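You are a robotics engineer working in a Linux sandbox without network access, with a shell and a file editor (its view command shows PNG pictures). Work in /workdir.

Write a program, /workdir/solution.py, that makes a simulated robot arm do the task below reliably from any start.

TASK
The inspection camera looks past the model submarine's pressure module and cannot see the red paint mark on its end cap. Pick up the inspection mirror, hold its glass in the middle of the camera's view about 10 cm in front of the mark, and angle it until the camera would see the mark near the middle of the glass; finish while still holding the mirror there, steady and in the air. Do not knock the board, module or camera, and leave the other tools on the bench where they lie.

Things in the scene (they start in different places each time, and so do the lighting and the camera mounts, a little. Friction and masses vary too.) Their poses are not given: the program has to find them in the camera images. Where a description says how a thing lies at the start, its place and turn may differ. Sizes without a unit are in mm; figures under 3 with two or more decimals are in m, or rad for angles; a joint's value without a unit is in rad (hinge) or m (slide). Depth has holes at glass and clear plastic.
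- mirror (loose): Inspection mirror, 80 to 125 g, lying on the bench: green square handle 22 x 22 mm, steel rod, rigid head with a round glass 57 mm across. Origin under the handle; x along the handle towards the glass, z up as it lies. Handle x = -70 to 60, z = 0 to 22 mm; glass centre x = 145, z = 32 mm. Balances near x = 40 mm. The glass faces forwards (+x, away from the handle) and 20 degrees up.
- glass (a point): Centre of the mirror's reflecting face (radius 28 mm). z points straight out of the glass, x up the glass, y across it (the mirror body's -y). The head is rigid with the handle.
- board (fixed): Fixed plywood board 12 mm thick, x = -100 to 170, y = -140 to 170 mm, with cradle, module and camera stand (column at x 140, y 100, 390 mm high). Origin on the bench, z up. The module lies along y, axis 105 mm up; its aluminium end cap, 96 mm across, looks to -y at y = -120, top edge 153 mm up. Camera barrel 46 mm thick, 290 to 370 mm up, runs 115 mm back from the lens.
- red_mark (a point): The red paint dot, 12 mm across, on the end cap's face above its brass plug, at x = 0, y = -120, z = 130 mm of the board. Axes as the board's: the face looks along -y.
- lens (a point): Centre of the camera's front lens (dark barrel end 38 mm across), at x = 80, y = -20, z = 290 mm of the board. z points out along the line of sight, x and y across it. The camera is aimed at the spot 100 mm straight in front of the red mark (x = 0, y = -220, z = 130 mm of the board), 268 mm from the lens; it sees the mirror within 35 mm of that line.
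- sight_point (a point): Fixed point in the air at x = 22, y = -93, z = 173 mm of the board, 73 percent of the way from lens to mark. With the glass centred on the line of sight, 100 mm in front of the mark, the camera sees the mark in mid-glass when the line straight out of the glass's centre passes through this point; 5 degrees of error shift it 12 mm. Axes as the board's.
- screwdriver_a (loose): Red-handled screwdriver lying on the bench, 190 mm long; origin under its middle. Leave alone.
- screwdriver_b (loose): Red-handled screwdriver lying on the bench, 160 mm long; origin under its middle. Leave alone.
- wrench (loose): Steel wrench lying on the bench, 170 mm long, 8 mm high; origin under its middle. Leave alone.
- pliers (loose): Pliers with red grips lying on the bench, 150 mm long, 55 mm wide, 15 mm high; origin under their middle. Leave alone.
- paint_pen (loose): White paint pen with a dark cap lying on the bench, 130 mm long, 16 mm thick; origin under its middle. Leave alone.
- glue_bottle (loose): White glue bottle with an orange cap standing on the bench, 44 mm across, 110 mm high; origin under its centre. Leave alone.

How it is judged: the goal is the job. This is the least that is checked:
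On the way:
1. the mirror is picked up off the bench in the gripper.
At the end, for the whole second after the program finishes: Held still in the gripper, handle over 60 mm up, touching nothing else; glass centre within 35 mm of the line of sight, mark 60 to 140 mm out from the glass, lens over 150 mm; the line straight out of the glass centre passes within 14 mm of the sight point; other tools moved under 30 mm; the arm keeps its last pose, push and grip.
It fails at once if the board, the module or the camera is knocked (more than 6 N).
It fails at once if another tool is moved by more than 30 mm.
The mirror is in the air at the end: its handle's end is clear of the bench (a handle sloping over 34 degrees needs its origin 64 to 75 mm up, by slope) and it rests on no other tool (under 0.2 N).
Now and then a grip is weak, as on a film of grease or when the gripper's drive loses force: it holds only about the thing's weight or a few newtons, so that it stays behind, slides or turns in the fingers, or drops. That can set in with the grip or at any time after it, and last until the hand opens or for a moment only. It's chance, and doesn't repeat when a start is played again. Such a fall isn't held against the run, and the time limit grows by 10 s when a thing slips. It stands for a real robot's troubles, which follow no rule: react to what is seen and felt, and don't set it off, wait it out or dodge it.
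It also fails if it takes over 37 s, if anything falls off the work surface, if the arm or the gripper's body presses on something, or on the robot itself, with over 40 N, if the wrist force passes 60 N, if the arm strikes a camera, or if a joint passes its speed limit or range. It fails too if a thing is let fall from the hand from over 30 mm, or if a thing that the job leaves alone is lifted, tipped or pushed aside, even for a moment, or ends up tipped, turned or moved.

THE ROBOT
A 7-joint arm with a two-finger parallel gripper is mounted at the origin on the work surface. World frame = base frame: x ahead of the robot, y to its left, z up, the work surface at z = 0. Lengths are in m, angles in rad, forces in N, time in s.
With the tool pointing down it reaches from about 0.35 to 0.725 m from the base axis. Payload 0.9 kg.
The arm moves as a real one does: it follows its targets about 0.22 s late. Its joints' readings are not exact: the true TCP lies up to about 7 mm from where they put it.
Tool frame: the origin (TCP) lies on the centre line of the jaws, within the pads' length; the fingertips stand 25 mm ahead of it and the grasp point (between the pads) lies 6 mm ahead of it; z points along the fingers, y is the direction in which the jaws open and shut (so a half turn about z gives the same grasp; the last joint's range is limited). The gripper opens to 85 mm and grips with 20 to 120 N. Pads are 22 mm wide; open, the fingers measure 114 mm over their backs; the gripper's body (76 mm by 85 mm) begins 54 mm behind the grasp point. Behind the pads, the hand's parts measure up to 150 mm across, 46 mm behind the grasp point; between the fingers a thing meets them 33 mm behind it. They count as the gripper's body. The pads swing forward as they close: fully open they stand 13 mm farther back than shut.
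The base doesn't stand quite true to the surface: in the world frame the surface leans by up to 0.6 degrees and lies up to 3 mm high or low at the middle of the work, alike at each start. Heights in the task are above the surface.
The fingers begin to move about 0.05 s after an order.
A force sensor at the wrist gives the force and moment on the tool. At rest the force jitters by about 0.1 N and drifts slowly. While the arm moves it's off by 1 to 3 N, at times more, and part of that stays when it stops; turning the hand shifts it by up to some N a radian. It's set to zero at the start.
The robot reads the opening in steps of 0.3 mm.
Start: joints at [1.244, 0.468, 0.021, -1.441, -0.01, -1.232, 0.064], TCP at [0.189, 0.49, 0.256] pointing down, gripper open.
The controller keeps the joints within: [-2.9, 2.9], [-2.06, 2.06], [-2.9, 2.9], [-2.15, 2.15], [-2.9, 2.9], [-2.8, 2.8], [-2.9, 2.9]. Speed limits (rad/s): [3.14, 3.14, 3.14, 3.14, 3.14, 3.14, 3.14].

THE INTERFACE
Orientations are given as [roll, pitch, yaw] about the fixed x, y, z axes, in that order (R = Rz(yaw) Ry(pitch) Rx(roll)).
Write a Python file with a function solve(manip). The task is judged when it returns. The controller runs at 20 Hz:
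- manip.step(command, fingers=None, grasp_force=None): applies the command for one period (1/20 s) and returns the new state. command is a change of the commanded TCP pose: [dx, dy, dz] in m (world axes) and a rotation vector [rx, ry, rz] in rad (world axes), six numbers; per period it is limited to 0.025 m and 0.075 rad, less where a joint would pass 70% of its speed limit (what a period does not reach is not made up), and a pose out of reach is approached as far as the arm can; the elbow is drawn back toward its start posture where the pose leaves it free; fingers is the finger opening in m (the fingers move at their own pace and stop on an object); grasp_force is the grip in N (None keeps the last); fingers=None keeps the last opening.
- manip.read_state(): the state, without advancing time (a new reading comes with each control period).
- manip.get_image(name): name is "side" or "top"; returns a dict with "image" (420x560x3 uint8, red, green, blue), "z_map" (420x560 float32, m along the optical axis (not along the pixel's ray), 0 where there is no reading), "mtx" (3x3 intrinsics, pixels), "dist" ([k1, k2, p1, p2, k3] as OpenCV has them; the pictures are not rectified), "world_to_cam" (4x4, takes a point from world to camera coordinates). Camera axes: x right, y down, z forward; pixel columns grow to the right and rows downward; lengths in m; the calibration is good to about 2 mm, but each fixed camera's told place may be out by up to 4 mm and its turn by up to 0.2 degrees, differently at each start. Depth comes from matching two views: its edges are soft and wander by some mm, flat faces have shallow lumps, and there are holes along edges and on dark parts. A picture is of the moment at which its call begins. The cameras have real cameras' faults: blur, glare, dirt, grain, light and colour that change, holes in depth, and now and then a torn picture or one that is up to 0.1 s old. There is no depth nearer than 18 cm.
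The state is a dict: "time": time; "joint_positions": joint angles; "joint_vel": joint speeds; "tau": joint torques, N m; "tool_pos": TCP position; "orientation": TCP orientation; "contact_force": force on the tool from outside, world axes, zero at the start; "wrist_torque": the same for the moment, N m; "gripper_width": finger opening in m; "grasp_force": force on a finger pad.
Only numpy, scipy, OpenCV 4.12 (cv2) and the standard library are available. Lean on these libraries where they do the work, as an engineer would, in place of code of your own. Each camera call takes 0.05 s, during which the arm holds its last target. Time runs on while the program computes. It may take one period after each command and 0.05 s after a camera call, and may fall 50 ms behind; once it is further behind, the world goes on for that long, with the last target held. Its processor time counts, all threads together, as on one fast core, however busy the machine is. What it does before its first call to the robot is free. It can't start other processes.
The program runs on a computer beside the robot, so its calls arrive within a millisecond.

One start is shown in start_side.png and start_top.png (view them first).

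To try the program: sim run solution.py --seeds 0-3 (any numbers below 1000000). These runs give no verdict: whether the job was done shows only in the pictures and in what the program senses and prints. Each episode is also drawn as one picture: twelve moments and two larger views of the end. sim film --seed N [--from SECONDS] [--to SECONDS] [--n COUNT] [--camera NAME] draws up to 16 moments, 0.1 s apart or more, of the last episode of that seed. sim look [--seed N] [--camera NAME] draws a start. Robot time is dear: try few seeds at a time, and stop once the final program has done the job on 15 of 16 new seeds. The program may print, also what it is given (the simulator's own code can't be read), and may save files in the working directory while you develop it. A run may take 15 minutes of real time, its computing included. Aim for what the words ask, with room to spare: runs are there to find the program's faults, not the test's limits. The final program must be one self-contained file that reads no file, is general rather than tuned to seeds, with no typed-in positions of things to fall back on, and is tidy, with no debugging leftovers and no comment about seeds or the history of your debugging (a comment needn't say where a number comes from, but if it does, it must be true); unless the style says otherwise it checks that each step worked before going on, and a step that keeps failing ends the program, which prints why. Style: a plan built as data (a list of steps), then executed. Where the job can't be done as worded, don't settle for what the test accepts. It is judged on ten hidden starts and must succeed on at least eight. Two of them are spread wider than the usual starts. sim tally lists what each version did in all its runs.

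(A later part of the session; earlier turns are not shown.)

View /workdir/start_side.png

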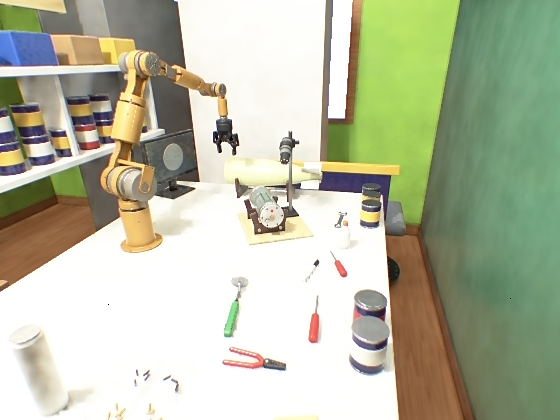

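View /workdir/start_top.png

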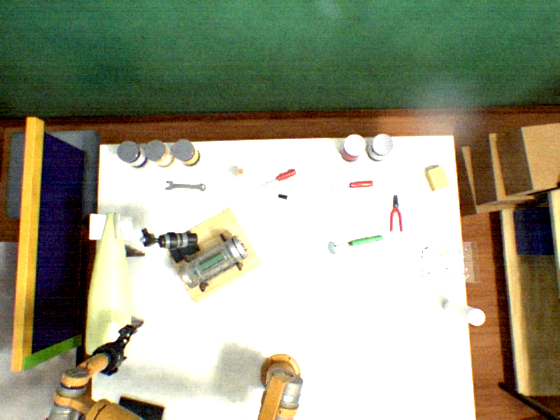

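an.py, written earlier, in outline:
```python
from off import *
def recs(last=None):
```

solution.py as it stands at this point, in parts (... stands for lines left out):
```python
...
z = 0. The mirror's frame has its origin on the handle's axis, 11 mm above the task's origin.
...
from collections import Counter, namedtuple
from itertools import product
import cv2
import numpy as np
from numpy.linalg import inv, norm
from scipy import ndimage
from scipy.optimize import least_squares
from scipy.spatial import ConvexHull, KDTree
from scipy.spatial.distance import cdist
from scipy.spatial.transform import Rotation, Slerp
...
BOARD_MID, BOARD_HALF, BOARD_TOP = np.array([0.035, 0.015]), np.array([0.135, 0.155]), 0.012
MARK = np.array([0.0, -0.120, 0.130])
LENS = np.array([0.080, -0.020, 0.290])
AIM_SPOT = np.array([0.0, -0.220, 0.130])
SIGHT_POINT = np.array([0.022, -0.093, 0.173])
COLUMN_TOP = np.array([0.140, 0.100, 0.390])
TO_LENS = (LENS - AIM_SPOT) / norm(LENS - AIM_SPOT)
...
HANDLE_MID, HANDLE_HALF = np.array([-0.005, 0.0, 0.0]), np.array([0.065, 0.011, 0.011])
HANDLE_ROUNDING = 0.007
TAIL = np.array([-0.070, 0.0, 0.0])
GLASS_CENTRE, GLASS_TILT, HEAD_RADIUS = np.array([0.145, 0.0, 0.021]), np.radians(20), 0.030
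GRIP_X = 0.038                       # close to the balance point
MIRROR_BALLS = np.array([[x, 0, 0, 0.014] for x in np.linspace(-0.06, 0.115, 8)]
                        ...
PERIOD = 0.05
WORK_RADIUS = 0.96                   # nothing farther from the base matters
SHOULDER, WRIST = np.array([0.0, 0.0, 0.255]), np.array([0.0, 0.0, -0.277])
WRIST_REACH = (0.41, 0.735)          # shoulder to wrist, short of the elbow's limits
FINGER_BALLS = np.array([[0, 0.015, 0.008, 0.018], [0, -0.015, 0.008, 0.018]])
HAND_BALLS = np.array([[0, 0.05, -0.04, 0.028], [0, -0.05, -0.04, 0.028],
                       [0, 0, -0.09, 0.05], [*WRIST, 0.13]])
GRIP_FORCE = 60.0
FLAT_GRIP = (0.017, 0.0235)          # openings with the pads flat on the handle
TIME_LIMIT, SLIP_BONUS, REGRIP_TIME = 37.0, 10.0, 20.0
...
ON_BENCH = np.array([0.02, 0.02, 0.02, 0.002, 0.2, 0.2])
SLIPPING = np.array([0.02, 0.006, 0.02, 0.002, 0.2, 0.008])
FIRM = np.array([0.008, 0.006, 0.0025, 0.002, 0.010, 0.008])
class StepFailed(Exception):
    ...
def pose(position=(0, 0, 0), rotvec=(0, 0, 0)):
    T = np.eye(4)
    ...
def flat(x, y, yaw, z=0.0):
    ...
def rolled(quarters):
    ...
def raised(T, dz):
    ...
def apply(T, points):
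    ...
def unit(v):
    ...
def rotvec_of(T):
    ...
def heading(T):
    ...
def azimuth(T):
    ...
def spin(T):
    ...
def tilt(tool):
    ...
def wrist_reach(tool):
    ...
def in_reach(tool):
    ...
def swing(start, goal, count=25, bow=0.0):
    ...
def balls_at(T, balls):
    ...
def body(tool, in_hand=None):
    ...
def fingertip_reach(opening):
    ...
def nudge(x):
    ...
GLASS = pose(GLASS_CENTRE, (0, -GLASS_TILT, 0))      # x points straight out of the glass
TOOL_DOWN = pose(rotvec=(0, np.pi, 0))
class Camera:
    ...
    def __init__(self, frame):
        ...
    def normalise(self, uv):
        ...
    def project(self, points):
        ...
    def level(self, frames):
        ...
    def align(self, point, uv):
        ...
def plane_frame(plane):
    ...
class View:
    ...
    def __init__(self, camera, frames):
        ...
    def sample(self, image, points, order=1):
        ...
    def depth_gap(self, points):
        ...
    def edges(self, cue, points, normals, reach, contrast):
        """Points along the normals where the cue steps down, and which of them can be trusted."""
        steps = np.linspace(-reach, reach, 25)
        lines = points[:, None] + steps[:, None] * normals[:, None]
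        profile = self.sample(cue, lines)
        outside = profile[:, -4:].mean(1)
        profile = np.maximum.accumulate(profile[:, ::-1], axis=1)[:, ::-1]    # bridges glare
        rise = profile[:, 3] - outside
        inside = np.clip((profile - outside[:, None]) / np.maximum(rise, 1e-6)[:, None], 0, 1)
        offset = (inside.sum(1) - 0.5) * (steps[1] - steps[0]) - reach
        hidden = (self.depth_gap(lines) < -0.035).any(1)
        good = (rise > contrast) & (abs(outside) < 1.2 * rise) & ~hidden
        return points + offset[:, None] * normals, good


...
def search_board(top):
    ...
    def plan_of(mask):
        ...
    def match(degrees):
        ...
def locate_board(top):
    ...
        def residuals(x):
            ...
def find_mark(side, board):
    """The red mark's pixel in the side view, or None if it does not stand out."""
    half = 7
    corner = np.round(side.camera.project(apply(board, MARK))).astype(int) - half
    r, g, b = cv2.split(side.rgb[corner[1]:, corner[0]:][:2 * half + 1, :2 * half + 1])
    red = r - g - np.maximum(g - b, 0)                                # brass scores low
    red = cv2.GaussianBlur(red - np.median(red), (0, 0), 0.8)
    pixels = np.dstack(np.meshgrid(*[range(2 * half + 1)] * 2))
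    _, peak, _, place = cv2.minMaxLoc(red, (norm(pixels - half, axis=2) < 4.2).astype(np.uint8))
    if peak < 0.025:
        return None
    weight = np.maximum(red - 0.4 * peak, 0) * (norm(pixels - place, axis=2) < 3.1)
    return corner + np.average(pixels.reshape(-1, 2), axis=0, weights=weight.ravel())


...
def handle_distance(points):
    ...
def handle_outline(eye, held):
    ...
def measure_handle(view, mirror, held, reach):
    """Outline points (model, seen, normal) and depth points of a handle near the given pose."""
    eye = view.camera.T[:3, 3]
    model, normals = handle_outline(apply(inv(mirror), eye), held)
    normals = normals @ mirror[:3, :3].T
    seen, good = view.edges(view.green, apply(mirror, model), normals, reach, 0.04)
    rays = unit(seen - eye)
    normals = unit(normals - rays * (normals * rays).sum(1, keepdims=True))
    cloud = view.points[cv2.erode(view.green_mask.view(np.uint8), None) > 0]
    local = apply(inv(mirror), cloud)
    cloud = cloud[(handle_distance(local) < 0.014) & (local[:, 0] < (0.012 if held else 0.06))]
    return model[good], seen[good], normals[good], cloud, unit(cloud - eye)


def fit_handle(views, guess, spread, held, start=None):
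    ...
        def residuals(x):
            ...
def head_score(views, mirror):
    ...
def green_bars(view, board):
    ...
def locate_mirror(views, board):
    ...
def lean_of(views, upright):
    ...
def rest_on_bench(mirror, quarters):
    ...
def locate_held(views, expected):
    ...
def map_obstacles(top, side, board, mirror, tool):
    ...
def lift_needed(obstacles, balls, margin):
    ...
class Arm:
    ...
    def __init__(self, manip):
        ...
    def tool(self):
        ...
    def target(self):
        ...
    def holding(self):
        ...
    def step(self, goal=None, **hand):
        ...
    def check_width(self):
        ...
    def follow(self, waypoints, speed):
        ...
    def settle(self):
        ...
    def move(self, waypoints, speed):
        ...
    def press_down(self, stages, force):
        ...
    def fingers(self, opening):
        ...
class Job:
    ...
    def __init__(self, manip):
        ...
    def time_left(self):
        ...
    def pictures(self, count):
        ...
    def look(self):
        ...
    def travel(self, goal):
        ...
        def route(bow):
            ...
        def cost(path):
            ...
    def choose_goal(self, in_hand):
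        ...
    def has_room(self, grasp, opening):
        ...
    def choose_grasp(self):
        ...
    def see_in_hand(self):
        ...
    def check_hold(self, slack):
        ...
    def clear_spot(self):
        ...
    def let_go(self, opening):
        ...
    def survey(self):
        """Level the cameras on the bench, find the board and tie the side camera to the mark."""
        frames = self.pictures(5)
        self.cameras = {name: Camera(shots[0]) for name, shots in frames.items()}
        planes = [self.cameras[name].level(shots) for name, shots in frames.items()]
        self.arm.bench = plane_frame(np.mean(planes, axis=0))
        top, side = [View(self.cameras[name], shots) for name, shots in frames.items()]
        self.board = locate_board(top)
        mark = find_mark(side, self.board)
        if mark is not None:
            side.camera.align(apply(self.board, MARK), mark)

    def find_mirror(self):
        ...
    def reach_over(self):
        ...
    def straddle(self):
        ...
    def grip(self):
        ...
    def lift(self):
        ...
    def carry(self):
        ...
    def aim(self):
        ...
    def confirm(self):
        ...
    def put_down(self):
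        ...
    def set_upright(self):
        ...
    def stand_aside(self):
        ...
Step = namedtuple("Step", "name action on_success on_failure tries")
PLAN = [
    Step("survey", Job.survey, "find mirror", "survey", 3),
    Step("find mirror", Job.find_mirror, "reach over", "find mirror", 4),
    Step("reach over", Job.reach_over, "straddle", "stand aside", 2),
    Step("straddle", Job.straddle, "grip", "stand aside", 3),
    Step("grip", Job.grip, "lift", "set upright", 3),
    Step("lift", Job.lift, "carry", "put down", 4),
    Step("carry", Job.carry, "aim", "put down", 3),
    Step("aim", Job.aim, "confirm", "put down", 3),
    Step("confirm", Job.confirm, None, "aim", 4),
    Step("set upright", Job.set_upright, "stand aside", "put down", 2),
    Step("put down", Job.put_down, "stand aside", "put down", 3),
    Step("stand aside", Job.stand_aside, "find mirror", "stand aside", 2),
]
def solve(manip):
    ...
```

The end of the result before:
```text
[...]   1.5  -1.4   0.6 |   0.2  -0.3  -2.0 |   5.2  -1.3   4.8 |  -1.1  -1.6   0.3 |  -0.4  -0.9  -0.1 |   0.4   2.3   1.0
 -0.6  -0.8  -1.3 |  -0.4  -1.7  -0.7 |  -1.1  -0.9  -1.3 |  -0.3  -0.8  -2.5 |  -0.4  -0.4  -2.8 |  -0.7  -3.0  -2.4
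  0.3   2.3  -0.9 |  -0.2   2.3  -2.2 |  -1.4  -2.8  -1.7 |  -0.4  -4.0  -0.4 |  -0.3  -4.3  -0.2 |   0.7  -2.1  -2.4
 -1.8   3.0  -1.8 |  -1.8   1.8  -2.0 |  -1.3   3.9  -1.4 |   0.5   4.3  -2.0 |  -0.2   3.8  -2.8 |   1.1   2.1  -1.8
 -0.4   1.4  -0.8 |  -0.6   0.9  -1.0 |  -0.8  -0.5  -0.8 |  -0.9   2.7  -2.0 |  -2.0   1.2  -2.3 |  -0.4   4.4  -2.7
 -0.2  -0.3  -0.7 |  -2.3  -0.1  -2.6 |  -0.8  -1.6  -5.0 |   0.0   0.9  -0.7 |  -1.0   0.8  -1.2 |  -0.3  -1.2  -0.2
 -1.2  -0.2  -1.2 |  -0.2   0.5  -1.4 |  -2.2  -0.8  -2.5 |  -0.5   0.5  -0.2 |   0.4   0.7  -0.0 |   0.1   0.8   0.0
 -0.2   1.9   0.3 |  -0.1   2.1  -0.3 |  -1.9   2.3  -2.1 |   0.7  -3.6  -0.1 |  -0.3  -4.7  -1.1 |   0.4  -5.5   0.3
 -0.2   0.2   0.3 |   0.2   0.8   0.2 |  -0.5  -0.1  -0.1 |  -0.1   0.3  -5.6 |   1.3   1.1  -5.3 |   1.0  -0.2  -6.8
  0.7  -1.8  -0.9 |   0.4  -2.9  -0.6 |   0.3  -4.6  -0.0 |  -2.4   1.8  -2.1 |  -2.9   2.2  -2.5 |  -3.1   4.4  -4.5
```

```bash
cd /workdir; cat > e7.py <<'E'
exec(open('ed.py').read())
rep("    if peak < 0.025:\n","    if peak < max(0.025, 5 * np.median(abs(red))):\n")
rep("self.pictures(5)","self.pictures(7)")
open('solution.py','w').write(s)
E
python3 e7.py; cat > t8.py <<'E'
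from an import *
for d in load()+[r['looks'][0] for r in recs()]:
    C={n:Camera(d[n][0]) for n in('top','side')};pl=[C[n].level(d[n]) for n in C];V=[View(C[n],d[n]) for n in C];print(find_mark(V[1],locate_board(V[0])) is not None,end=' ')
E
python3 t8.py; echo; sim run solution.py --seeds 100-107
```

```text
True True True True True False True True True True True True True True True True True True True True True 
seed 100: ran (16.31 s, 1.46 s of it while the program computed)
  peaks (forces smoothed over 0.04 s; joint_speed as a share of its limit): {'wrist_N': 15.67, 'joint_speed': 0.42}
  printed:
    glass 101 mm from the mark, 1.3 mm off the line of sight, aimed 0.6 mm from the sight point, handle moved 1.8 mm between looks
    Done at 14.8 s.
seed 101: ran (15.53 s, 1.33 s of it while the program computed)
  peaks (forces smoothed over 0.04 s; joint_speed as a share of its limit): {'wrist_N': 21.1, 'joint_speed': 0.31}
  printed:
    glass 100 mm from the mark, 0.8 mm off the line of sight, aimed 1.0 mm from the sight point, handle moved 1.1 mm between looks
    Done at 14.0 s.
seed 102: ran (15.31 s, 1.31 s of it while the program computed)
  peaks (forces smoothed over 0.04 s; joint_speed as a share of its limit): {'wrist_N': 20.39, 'joint_speed': 0.3}
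  printed:
    glass 99 mm from the mark, 1.3 mm off the line of sight, aimed 1.3 mm from the sight point, handle moved 1.5 mm between looks
    Done at 13.8 s.
seed 103: ran (17.28 s, 1.48 s of it while the program computed)
  peaks (forces smoothed over 0.04 s; joint_speed as a share of its limit): {'wrist_N': 19.8, 'joint_speed': 0.29}
  printed:
    glass 99 mm from the mark, 1.0 mm off the line of sight, aimed 0.8 mm from the sight point, handle moved 1.4 mm between looks
    Done at 15.8 s.
seed 104: ran (15.92 s, 1.32 s of it while the program computed)
  peaks (forces smoothed over 0.04 s; joint_speed as a share of its limit): {'wrist_N': 26.45, 'joint_speed': 0.32}
  printed:
    glass 100 mm from the mark, 0.8 mm off the line of sight, aimed 1.1 mm from the sight point, handle moved 0.4 mm between looks
    Done at 14.4 s.
seed 105: ran (36.39 s, 3.49 s of it while the program computed)
  peaks (forces smoothed over 0.04 s; joint_speed as a share of its limit): {'wrist_N': 26.9, 'joint_speed': 0.31}
  printed:
    12.6 s, aim failed: the mirror has shifted in the fingers
    29.0 s, confirm failed: glass 99 mm from the mark, 2.6 mm off the line of sight, aimed 5.9 mm from the sight point, handle moved 1.5 mm between looks
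    31.1 s, confirm failed: glass 100 mm from the mark, 7.2 mm off the line of sight, aimed 15.8 mm from the sight point, handle moved 2.1 mm between looks
    33.2 s, confirm failed: glass 100 mm from the mark, 3.6 mm off the line of sight, aimed 8.8 mm from the sight point, handle moved 1.8 mm between looks
    Giving up: no time is left for 'confirm'.
seed 106: ran (16.03 s, 1.43 s of it while the program computed)
  peaks (forces smoothed over 0.04 s; joint_speed as a share of its limit): {'wrist_N': 16.55, 'joint_speed': 0.25}
  printed:
    glass 99 mm from the mark, 0.6 mm off the line of sight, aimed 0.5 mm from the sight point, handle moved 1.0 mm between looks
    Done at 14.5 s.
seed 107: ran (16.21 s, 1.31 s of it while the program computed)
  peaks (forces smoothed over 0.04 s; joint_speed as a share of its limit): {'wrist_N': 21.95, 'joint_speed': 0.35}
  printed:
    glass 101 mm from the mark, 1.5 mm off the line of sight, aimed 1.2 mm from the sight point, handle moved 1.7 mm between looks
    Done at 14.7 s.
seed 100 drawn, picture: /workdir/pics/film_41_100.png
seed 101 drawn, picture: /workdir/pics/film_41_101.png
seed 102 drawn, picture: /workdir/pics/film_41_102.png
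seed 103 drawn, picture: /workdir/pics/film_41_103.png
seed 104 drawn, picture: /workdir/pics/film_41_104.png
seed 105 drawn, picture: /workdir/pics/film_41_105.png
seed 106 drawn, picture: /workdir/pics/film_41_106.png
seed 107 drawn, picture: /workdir/pics/film_41_107.png
8 run
```

View /workdir/pics/film_41_105.png

```bash
cd /workdir; cat > hookE.py <<'E'

def HOOK(j,name):
    if name=='confirm' or name=='put down': j.deadline=0; j.pictures(4)
E
(cat solution.py wrap.py; echo '
PLAN=[s._replace(tries=1) if s.name in("aim","confirm") else s for s in PLAN]') > dev.py; sim run dev.py --seeds 105
cat > t9.py <<'E'
from an import *
rows=[]
for r in recs(1):
    l=r['looks'][0];C={n:Camera(l[n][0]) for n in('top','side')};pl=[C[n].level(l[n]) for n in C];V=[View(C[n],l[n]) for n in C];B=locate_board(V[0]);m=find_mark(V[1],B);print(np.round(pl,4),m,C['side'].project(apply(B,MARK)))
    j=Job(Fake(r['looks'][0]));j.survey();row=[]
    for v in views(j,l):
        u,w=v.camera.project(apply(B,[.03,0,.05])).astype(int)-60
        im=cv2.resize(np.clip(v.rgb[w:w+120,u:u+120,::-1]*220,0,255).astype(np.uint8),None,fx=5,fy=5,interpolation=cv2.INTER_CUBIC)
        P=[[*(BOARD_MID+BOARD_HALF*s),.012] for s in([1,1],[1,-1],[-1,-1],[-1,1])]
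        f=lambda P:((v.camera.project(apply(B,P))-[u,w]+.5)*5).astype(np.int32)
        cv2.polylines(im,[f(P)],True,(255,0,0));cv2.drawMarker(im,tuple(f(MARK)),(0,255,0),0,7);row.append(im)
    rows.append(np.hstack(row))
    for l in r['looks']:
        if l['step'] in('aim','lift'):
            j.arm.state=l['state'];j.arm.bench=l['bench'];V=views(j,l);E=j.arm.tool@r['gripped'];m=locate_held(V,E);row=[]
            for v in V:
                M=E@nudge(m);u,w=v.camera.project(apply(M,[-.01,0,0])).astype(int)-30
                im=cv2.resize(np.clip(v.rgb[w:w+60,u:u+60,::-1]*220,0,255).astype(np.uint8),None,fx=10,fy=10,interpolation=cv2.INTER_CUBIC)
                d=measure_handle(v,M,True,.01);print(l['step'],fm(m),len(d[0]),len(d[3]))
                for pts,c in((apply(M,d[0]),(255,0,0)),(d[1],(0,0,255)),(apply(E,handle_outline(apply(inv(E),v.camera.T[:3,3]),False)[0]),(0,255,255))):
                  if len(pts):
                    for p in (v.camera.project(pts)-[u,w]+.5)*10: cv2.circle(im,tuple(p.astype(int)),2,c,-1)
                row.append(im)
            rows.append(np.hstack(row))
cv2.imwrite('pics/zt.png',np.vstack(rows))
E
python3 t9.py
```

View /workdir/pics/zt.png

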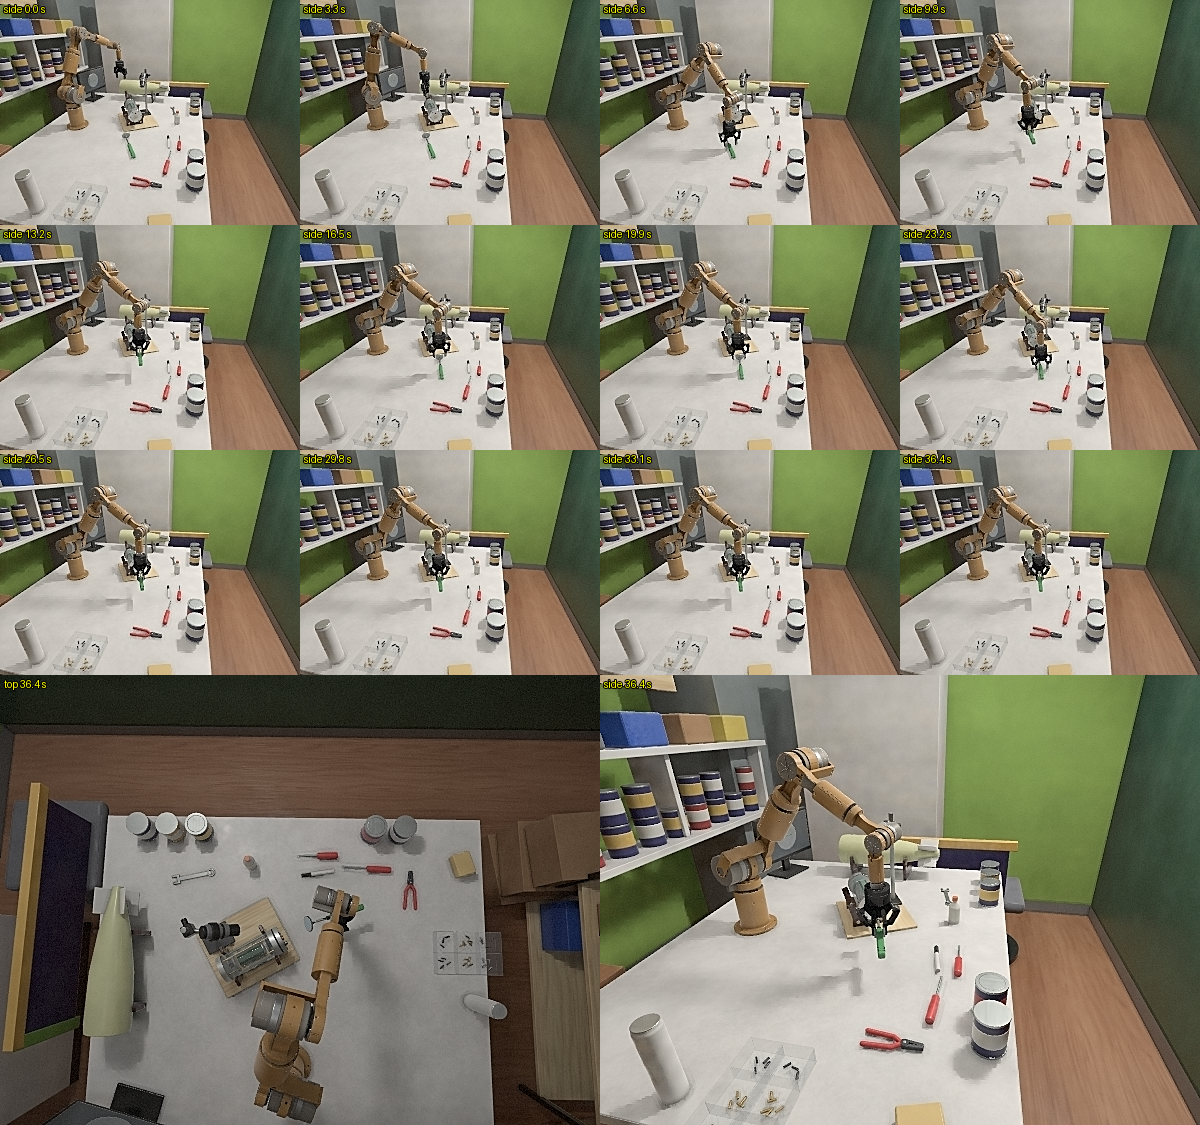

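```text
seed 105: ran (14.23 s, 1.38 s of it while the program computed)
  peaks (forces smoothed over 0.04 s; joint_speed as a share of its limit): {'wrist_N': 26.92, 'joint_speed': 0.31}
  printed:
       lean 10.0 board [0.415 0.144] 0.5 mirror [ 0.515 -0.226  0.011] [  0.    0.  121.4] True 0 0.058
       bench z -0.0062
       free [-0.3 -8.1  3.4 -0.  -0.5  0.1] [-0.3 -8.3  2.5]
       free [ 0.8 -8.8 -4.8  0.   9.  -0. ] [ 2.1 -8.8 12.1]
    12.6 s, aim failed: the mirror has shifted in the fingers
    Giving up: 'aim' failed 1 times.
    survey@0.0 find mirror@0.7 reach over@1.6 straddle@5.0 grip@8.5 lift@8.9 carry@10.6 aim@12.2
       q [-0.17  0.7  -0.07 -1.48  0.03 -0.95  1.01] tilt 1.6
       rec 1799224205801086019
seed 105 drawn, picture: /workdir/pics/film_42_105.png
1 run
[[ 0.0097  0.0013 -0.0099]
 [ 0.0057 -0.0014  0.0011]] [254.34214786 220.76660579] [256.95498026 219.02405104]
lift [-0.3 -8.1  3.4 -0.  -0.5  0.1] 16 5
lift [-0.3 -8.1  3.4 -0.  -0.5  0.1] 47 45
aim [ 0.8 -8.8 -4.8  0.   9.  -0. ] 29 12
aim [ 0.8 -8.8 -4.8  0.   9.  -0. ] 45 43
```

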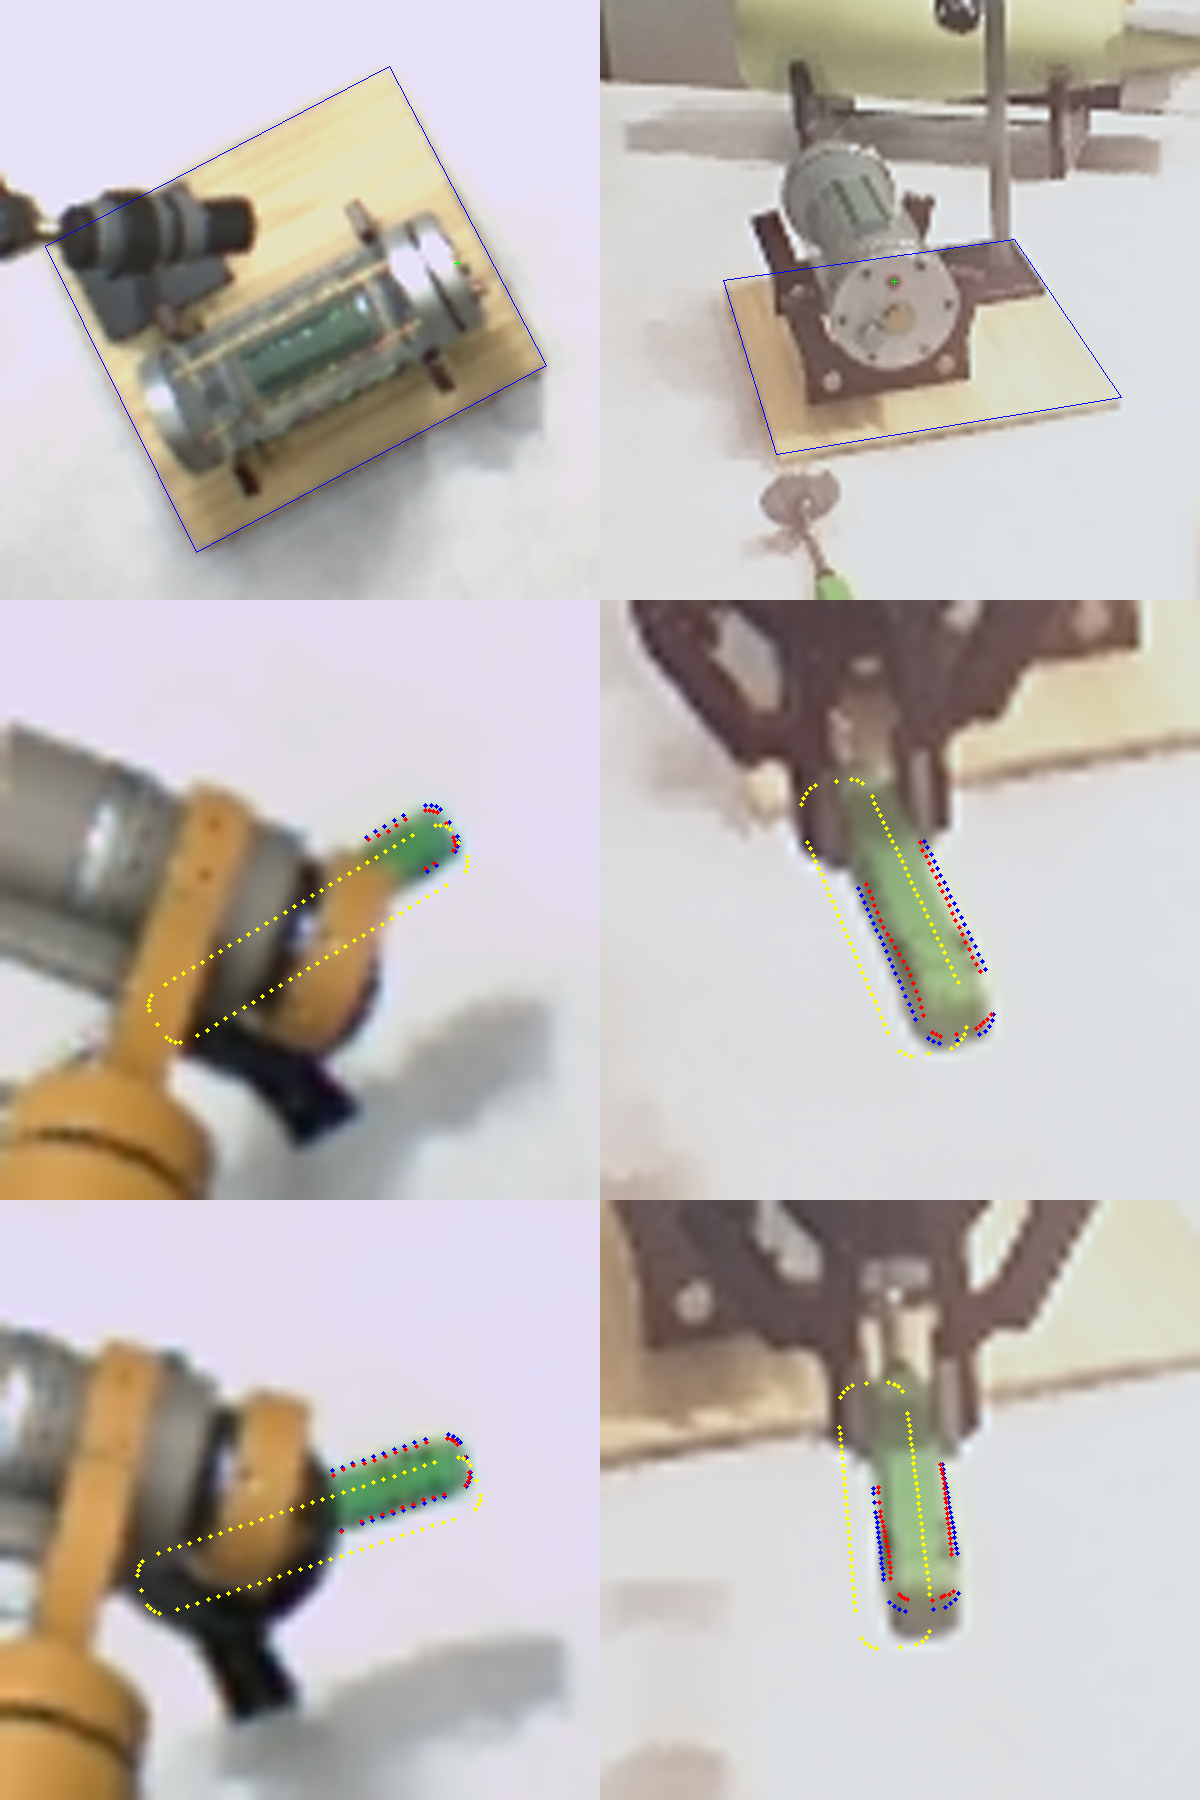

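```bash
cd /workdir; cat > t10.py <<'E'
from an import *
import types
src=open('solution.py').read()
src=src.replace('''        profile = self.sample(cue, lines)
        outside = profile[:, -4:].mean(1)
''','''        if cue.ndim == 3:
            colours = np.dstack([self.sample(channel, lines) for channel in cv2.split(cue)])
            profile = norm(colours - colours[:, -4:].mean(1, keepdims=True), axis=2)
        else:
            profile = self.sample(cue, lines)
        outside = profile[:, -4:].mean(1)
''').replace("(abs(outside) < 1.2 * rise)","(abs(outside) < (1.2 if cue.ndim==2 else UNI) * rise)")
base="    rays = unit(seen - eye)\n"
V={'green':'',
 'dist':"    if held:\n        s2,g2=view.edges(view.rgb, apply(mirror, model), normals, reach, 0.2); g2&=good|(model[:,0]<-.06); seen[g2]=s2[g2]; good|=g2\n",
 'end':"    if held:\n        s2,g2=view.edges(view.rgb, apply(mirror, model), normals, reach, 0.2); g2&=(model[:,0]<-.06); seen[g2]=s2[g2]; good|=g2\n"}
rng=np.random.default_rng(0)
def deg(d,g,n,c):
    return dict(d,**{k:[dict(f,image=np.clip(f['image']*g*np.array(c)+rng.normal(0,n,f['image'].shape),0,255).astype(np.uint8)) for f in d[k]] for k in('top','side')})
R=list(recs())
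for name,code in V.items():
    S=types.ModuleType('S');S.UNI=.08;exec(src.replace(base,code+base),S.__dict__);print(name)
    for st in('aim','lift'):
      for a in((1,0,1),(1.25,2,(1.1,.97,1)),(.5,7,1)):
        o=[]
        for r in R:
            if 'j' not in r: r['j']=Job(Fake(r['looks'][0]));r['j'].survey()
            j=r['j'];l=[l for l in r['looks'] if l['step']==st][-1];j.arm.state=l['state'];j.arm.bench=l['bench'];l=deg(l,*a)
            m=S.locate_held([S.View(j.cameras[n],l[n]) for n in j.cameras],j.arm.tool@r['gripped'])
            o.append([99]*4 if m is None else [np.degrees(m[4]),*(apply(nudge(m),TAIL)-TAIL)*1e3])
        o=np.array(o);print(' ',st,a[0],'up',o[:,3].round(1),'rms',np.sqrt((o**2).mean(0)).round(1),'maxpitch',abs(o[:,0]).max().round(1))
        if a[0]==1 and st=='aim': print('        y ',o[:,2].round(1))
E
python3 t10.py
```

```text
green
  aim 1 up [ 4.7 -1.7 -0.3 -1.4  0.4 -0.5 -1.8 -2.8 -2.4 -1.5  0.4  0.6 -0.3 -5.3 -1.3 12.1] rms [2.6 2.1 3.1 3.7] maxpitch 9.0
        y  [-0.1  1.1 -1.5  2.6  3.9 -3.7 -3.2 -2.9  0.5  1.3  3.1  1.2  3.3 -0.7  0.6 -8.8]
  aim 1.25 up [  4.5  -2.    1.7  -1.6  -0.5   3.   -3.   -2.8  -3.   -1.9 -19.6   0.5  -0.6  -3.6  -0.1   1. ] rms [3.3 2.7 3.  5.4] maxpitch 11.3
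  aim 0.5 up [ 1.1 -2.5  0.3  1.2 -1.1 -0.8 -2.4 -4.6 -3.9 -3.  -3.   1.   0.5 -4.7 -0.3  2. ] rms [1.8 2.8 3.2 2.5] maxpitch 3.6
  lift 1 up [ 1.3  0.4  0.  -0.7 -1.7  0.6 -1.4 -1.  -1.9 -0.6 -0.7 -1.2  0.3  0.3 -0.8  2.5] rms [1.5 1.4 4.1 1.2] maxpitch 4.9
  lift 1.25 up [ 0.1 -1.1  1.5 -0.4 -0.9  0.2 -1.3 -1.2 -2.6 -0.4  7.  -1.2 -0.7  0.2  1.8 -1.5] rms [2.4 1.9 4.  2.1] maxpitch 7.5
  lift 0.5 up [ 1.7  2.2  0.9 -1.1 -5.9  3.2 -0.7 -2.2 -2.4  1.4 -6.6 -2.   0.4  0.7  2.4  1.8] rms [2.8 2.9 3.7 2.8] maxpitch 8.2
dist
  aim 1 up [ 2.1 -1.9  0.4 -2.1 -0.1 -3.  -3.5 -2.1 -2.9 -1.2 -1.1 -0.6 -0.7 -5.  -0.7  3.7] rms [1.5 1.7 3.  2.3] maxpitch 3.6
        y  [ 0.4 -0.  -0.1  1.7  2.7 -4.1 -2.9 -3.3  0.9  2.4  3.   1.3  3.3 -1.   1.  -8.2]
  aim 1.25 up [ 2.4 -1.9  0.6 -2.1 -0.1 -2.1 -3.8 -2.  -3.  -1.6 -1.2 -0.7 -1.1 -5.8 -0.4  0.5] rms [1.8 1.8 2.9 2.3] maxpitch 4.6
  aim 0.5 up [ 2.  -1.9  0.4 -1.8 -0.1 -2.7 -3.5 -2.4 -3.  -1.6 -1.1 -0.4 -0.8 -5.3 -0.4  3.6] rms [1.5 1.7 3.  2.4] maxpitch 3.6
  lift 1 up [-1.1 -1.3  1.6 -0.6 -1.4 -2.1 -0.2 -1.3 -1.2 -1.2 -2.4 -2.1 -0.2 -0.1 -3.1  0. ] rms [1.2 1.1 4.1 1.5] maxpitch 4.0
  lift 1.25 up [-1.7 -1.7  1.7 -0.6 -1.2 -1.9 -0.  -1.4 -1.4 -1.8 -3.2 -2.6 -0.8 -0.3 -4.3 -0.6] rms [1.5 1.3 4.1 1.9] maxpitch 4.6
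  lift 0.5 up [-1.2 -1.4  1.6 -0.3 -1.5 -2.1 -0.7 -1.5 -1.4 -1.  -2.3 -2.2 -0.2 -0.3 -2.9 -0.1] rms [1.3 1.1 4.1 1.5] maxpitch 4.2
end
  aim 1 up [ 2.6 -1.8 -0.1 -1.9 -0.6 -2.4 -2.7 -3.  -3.6 -1.  -1.  -0.4 -1.1 -5.2 -2.5  3. ] rms [1.7 2.6 3.1 2.4] maxpitch 3.6
        y  [ 0.   0.8 -1.2  2.3  3.8 -4.  -3.1 -2.9  0.4  1.5  3.   1.2  3.3 -0.9  0.7 -8.8]
  aim 1.25 up [ 1.9 -2.2 -0.1 -1.9 -1.9 -2.6 -2.9 -4.1 -4.1 -1.5 -1.3 -0.5 -1.3 -6.  -1.3 -1.2] rms [2.3 3.  3.1 2.6] maxpitch 5.7
  aim 0.5 up [ 2.7 -1.5 -0.  -2.2  0.6  0.6 -2.4 -2.9 -2.6 -1.5 -0.8 -0.3 -1.6 -4.3 -0.8  2.9] rms [1.4 2.  3.1 2.1] maxpitch 2.9
  lift 1 up [ 0.9 -1.1  0.7 -0.5 -2.4 -2.  -2.  -0.6 -2.  -1.8 -1.2 -1.7 -0.4 -0.7 -3.5 -0.6] rms [1.9 1.7 4.2 1.6] maxpitch 5.7
  lift 1.25 up [-0.  -2.4  1.1 -0.4 -3.4 -3.5 -1.1 -1.6 -2.5 -2.4 -3.3 -1.6 -1.1 -1.3 -5.3 -5.5] rms [3.9 2.  4.2 2.8] maxpitch 11.7
  lift 0.5 up [ 0.9 -1.5  0.4 -0.3 -1.6 -0.7 -1.  -0.5 -2.3 -1.9 -0.8 -2.9 -0.7 -0.3 -2.7 -0.4] rms [2.1 1.2 4.1 1.4] maxpitch 5.4
```

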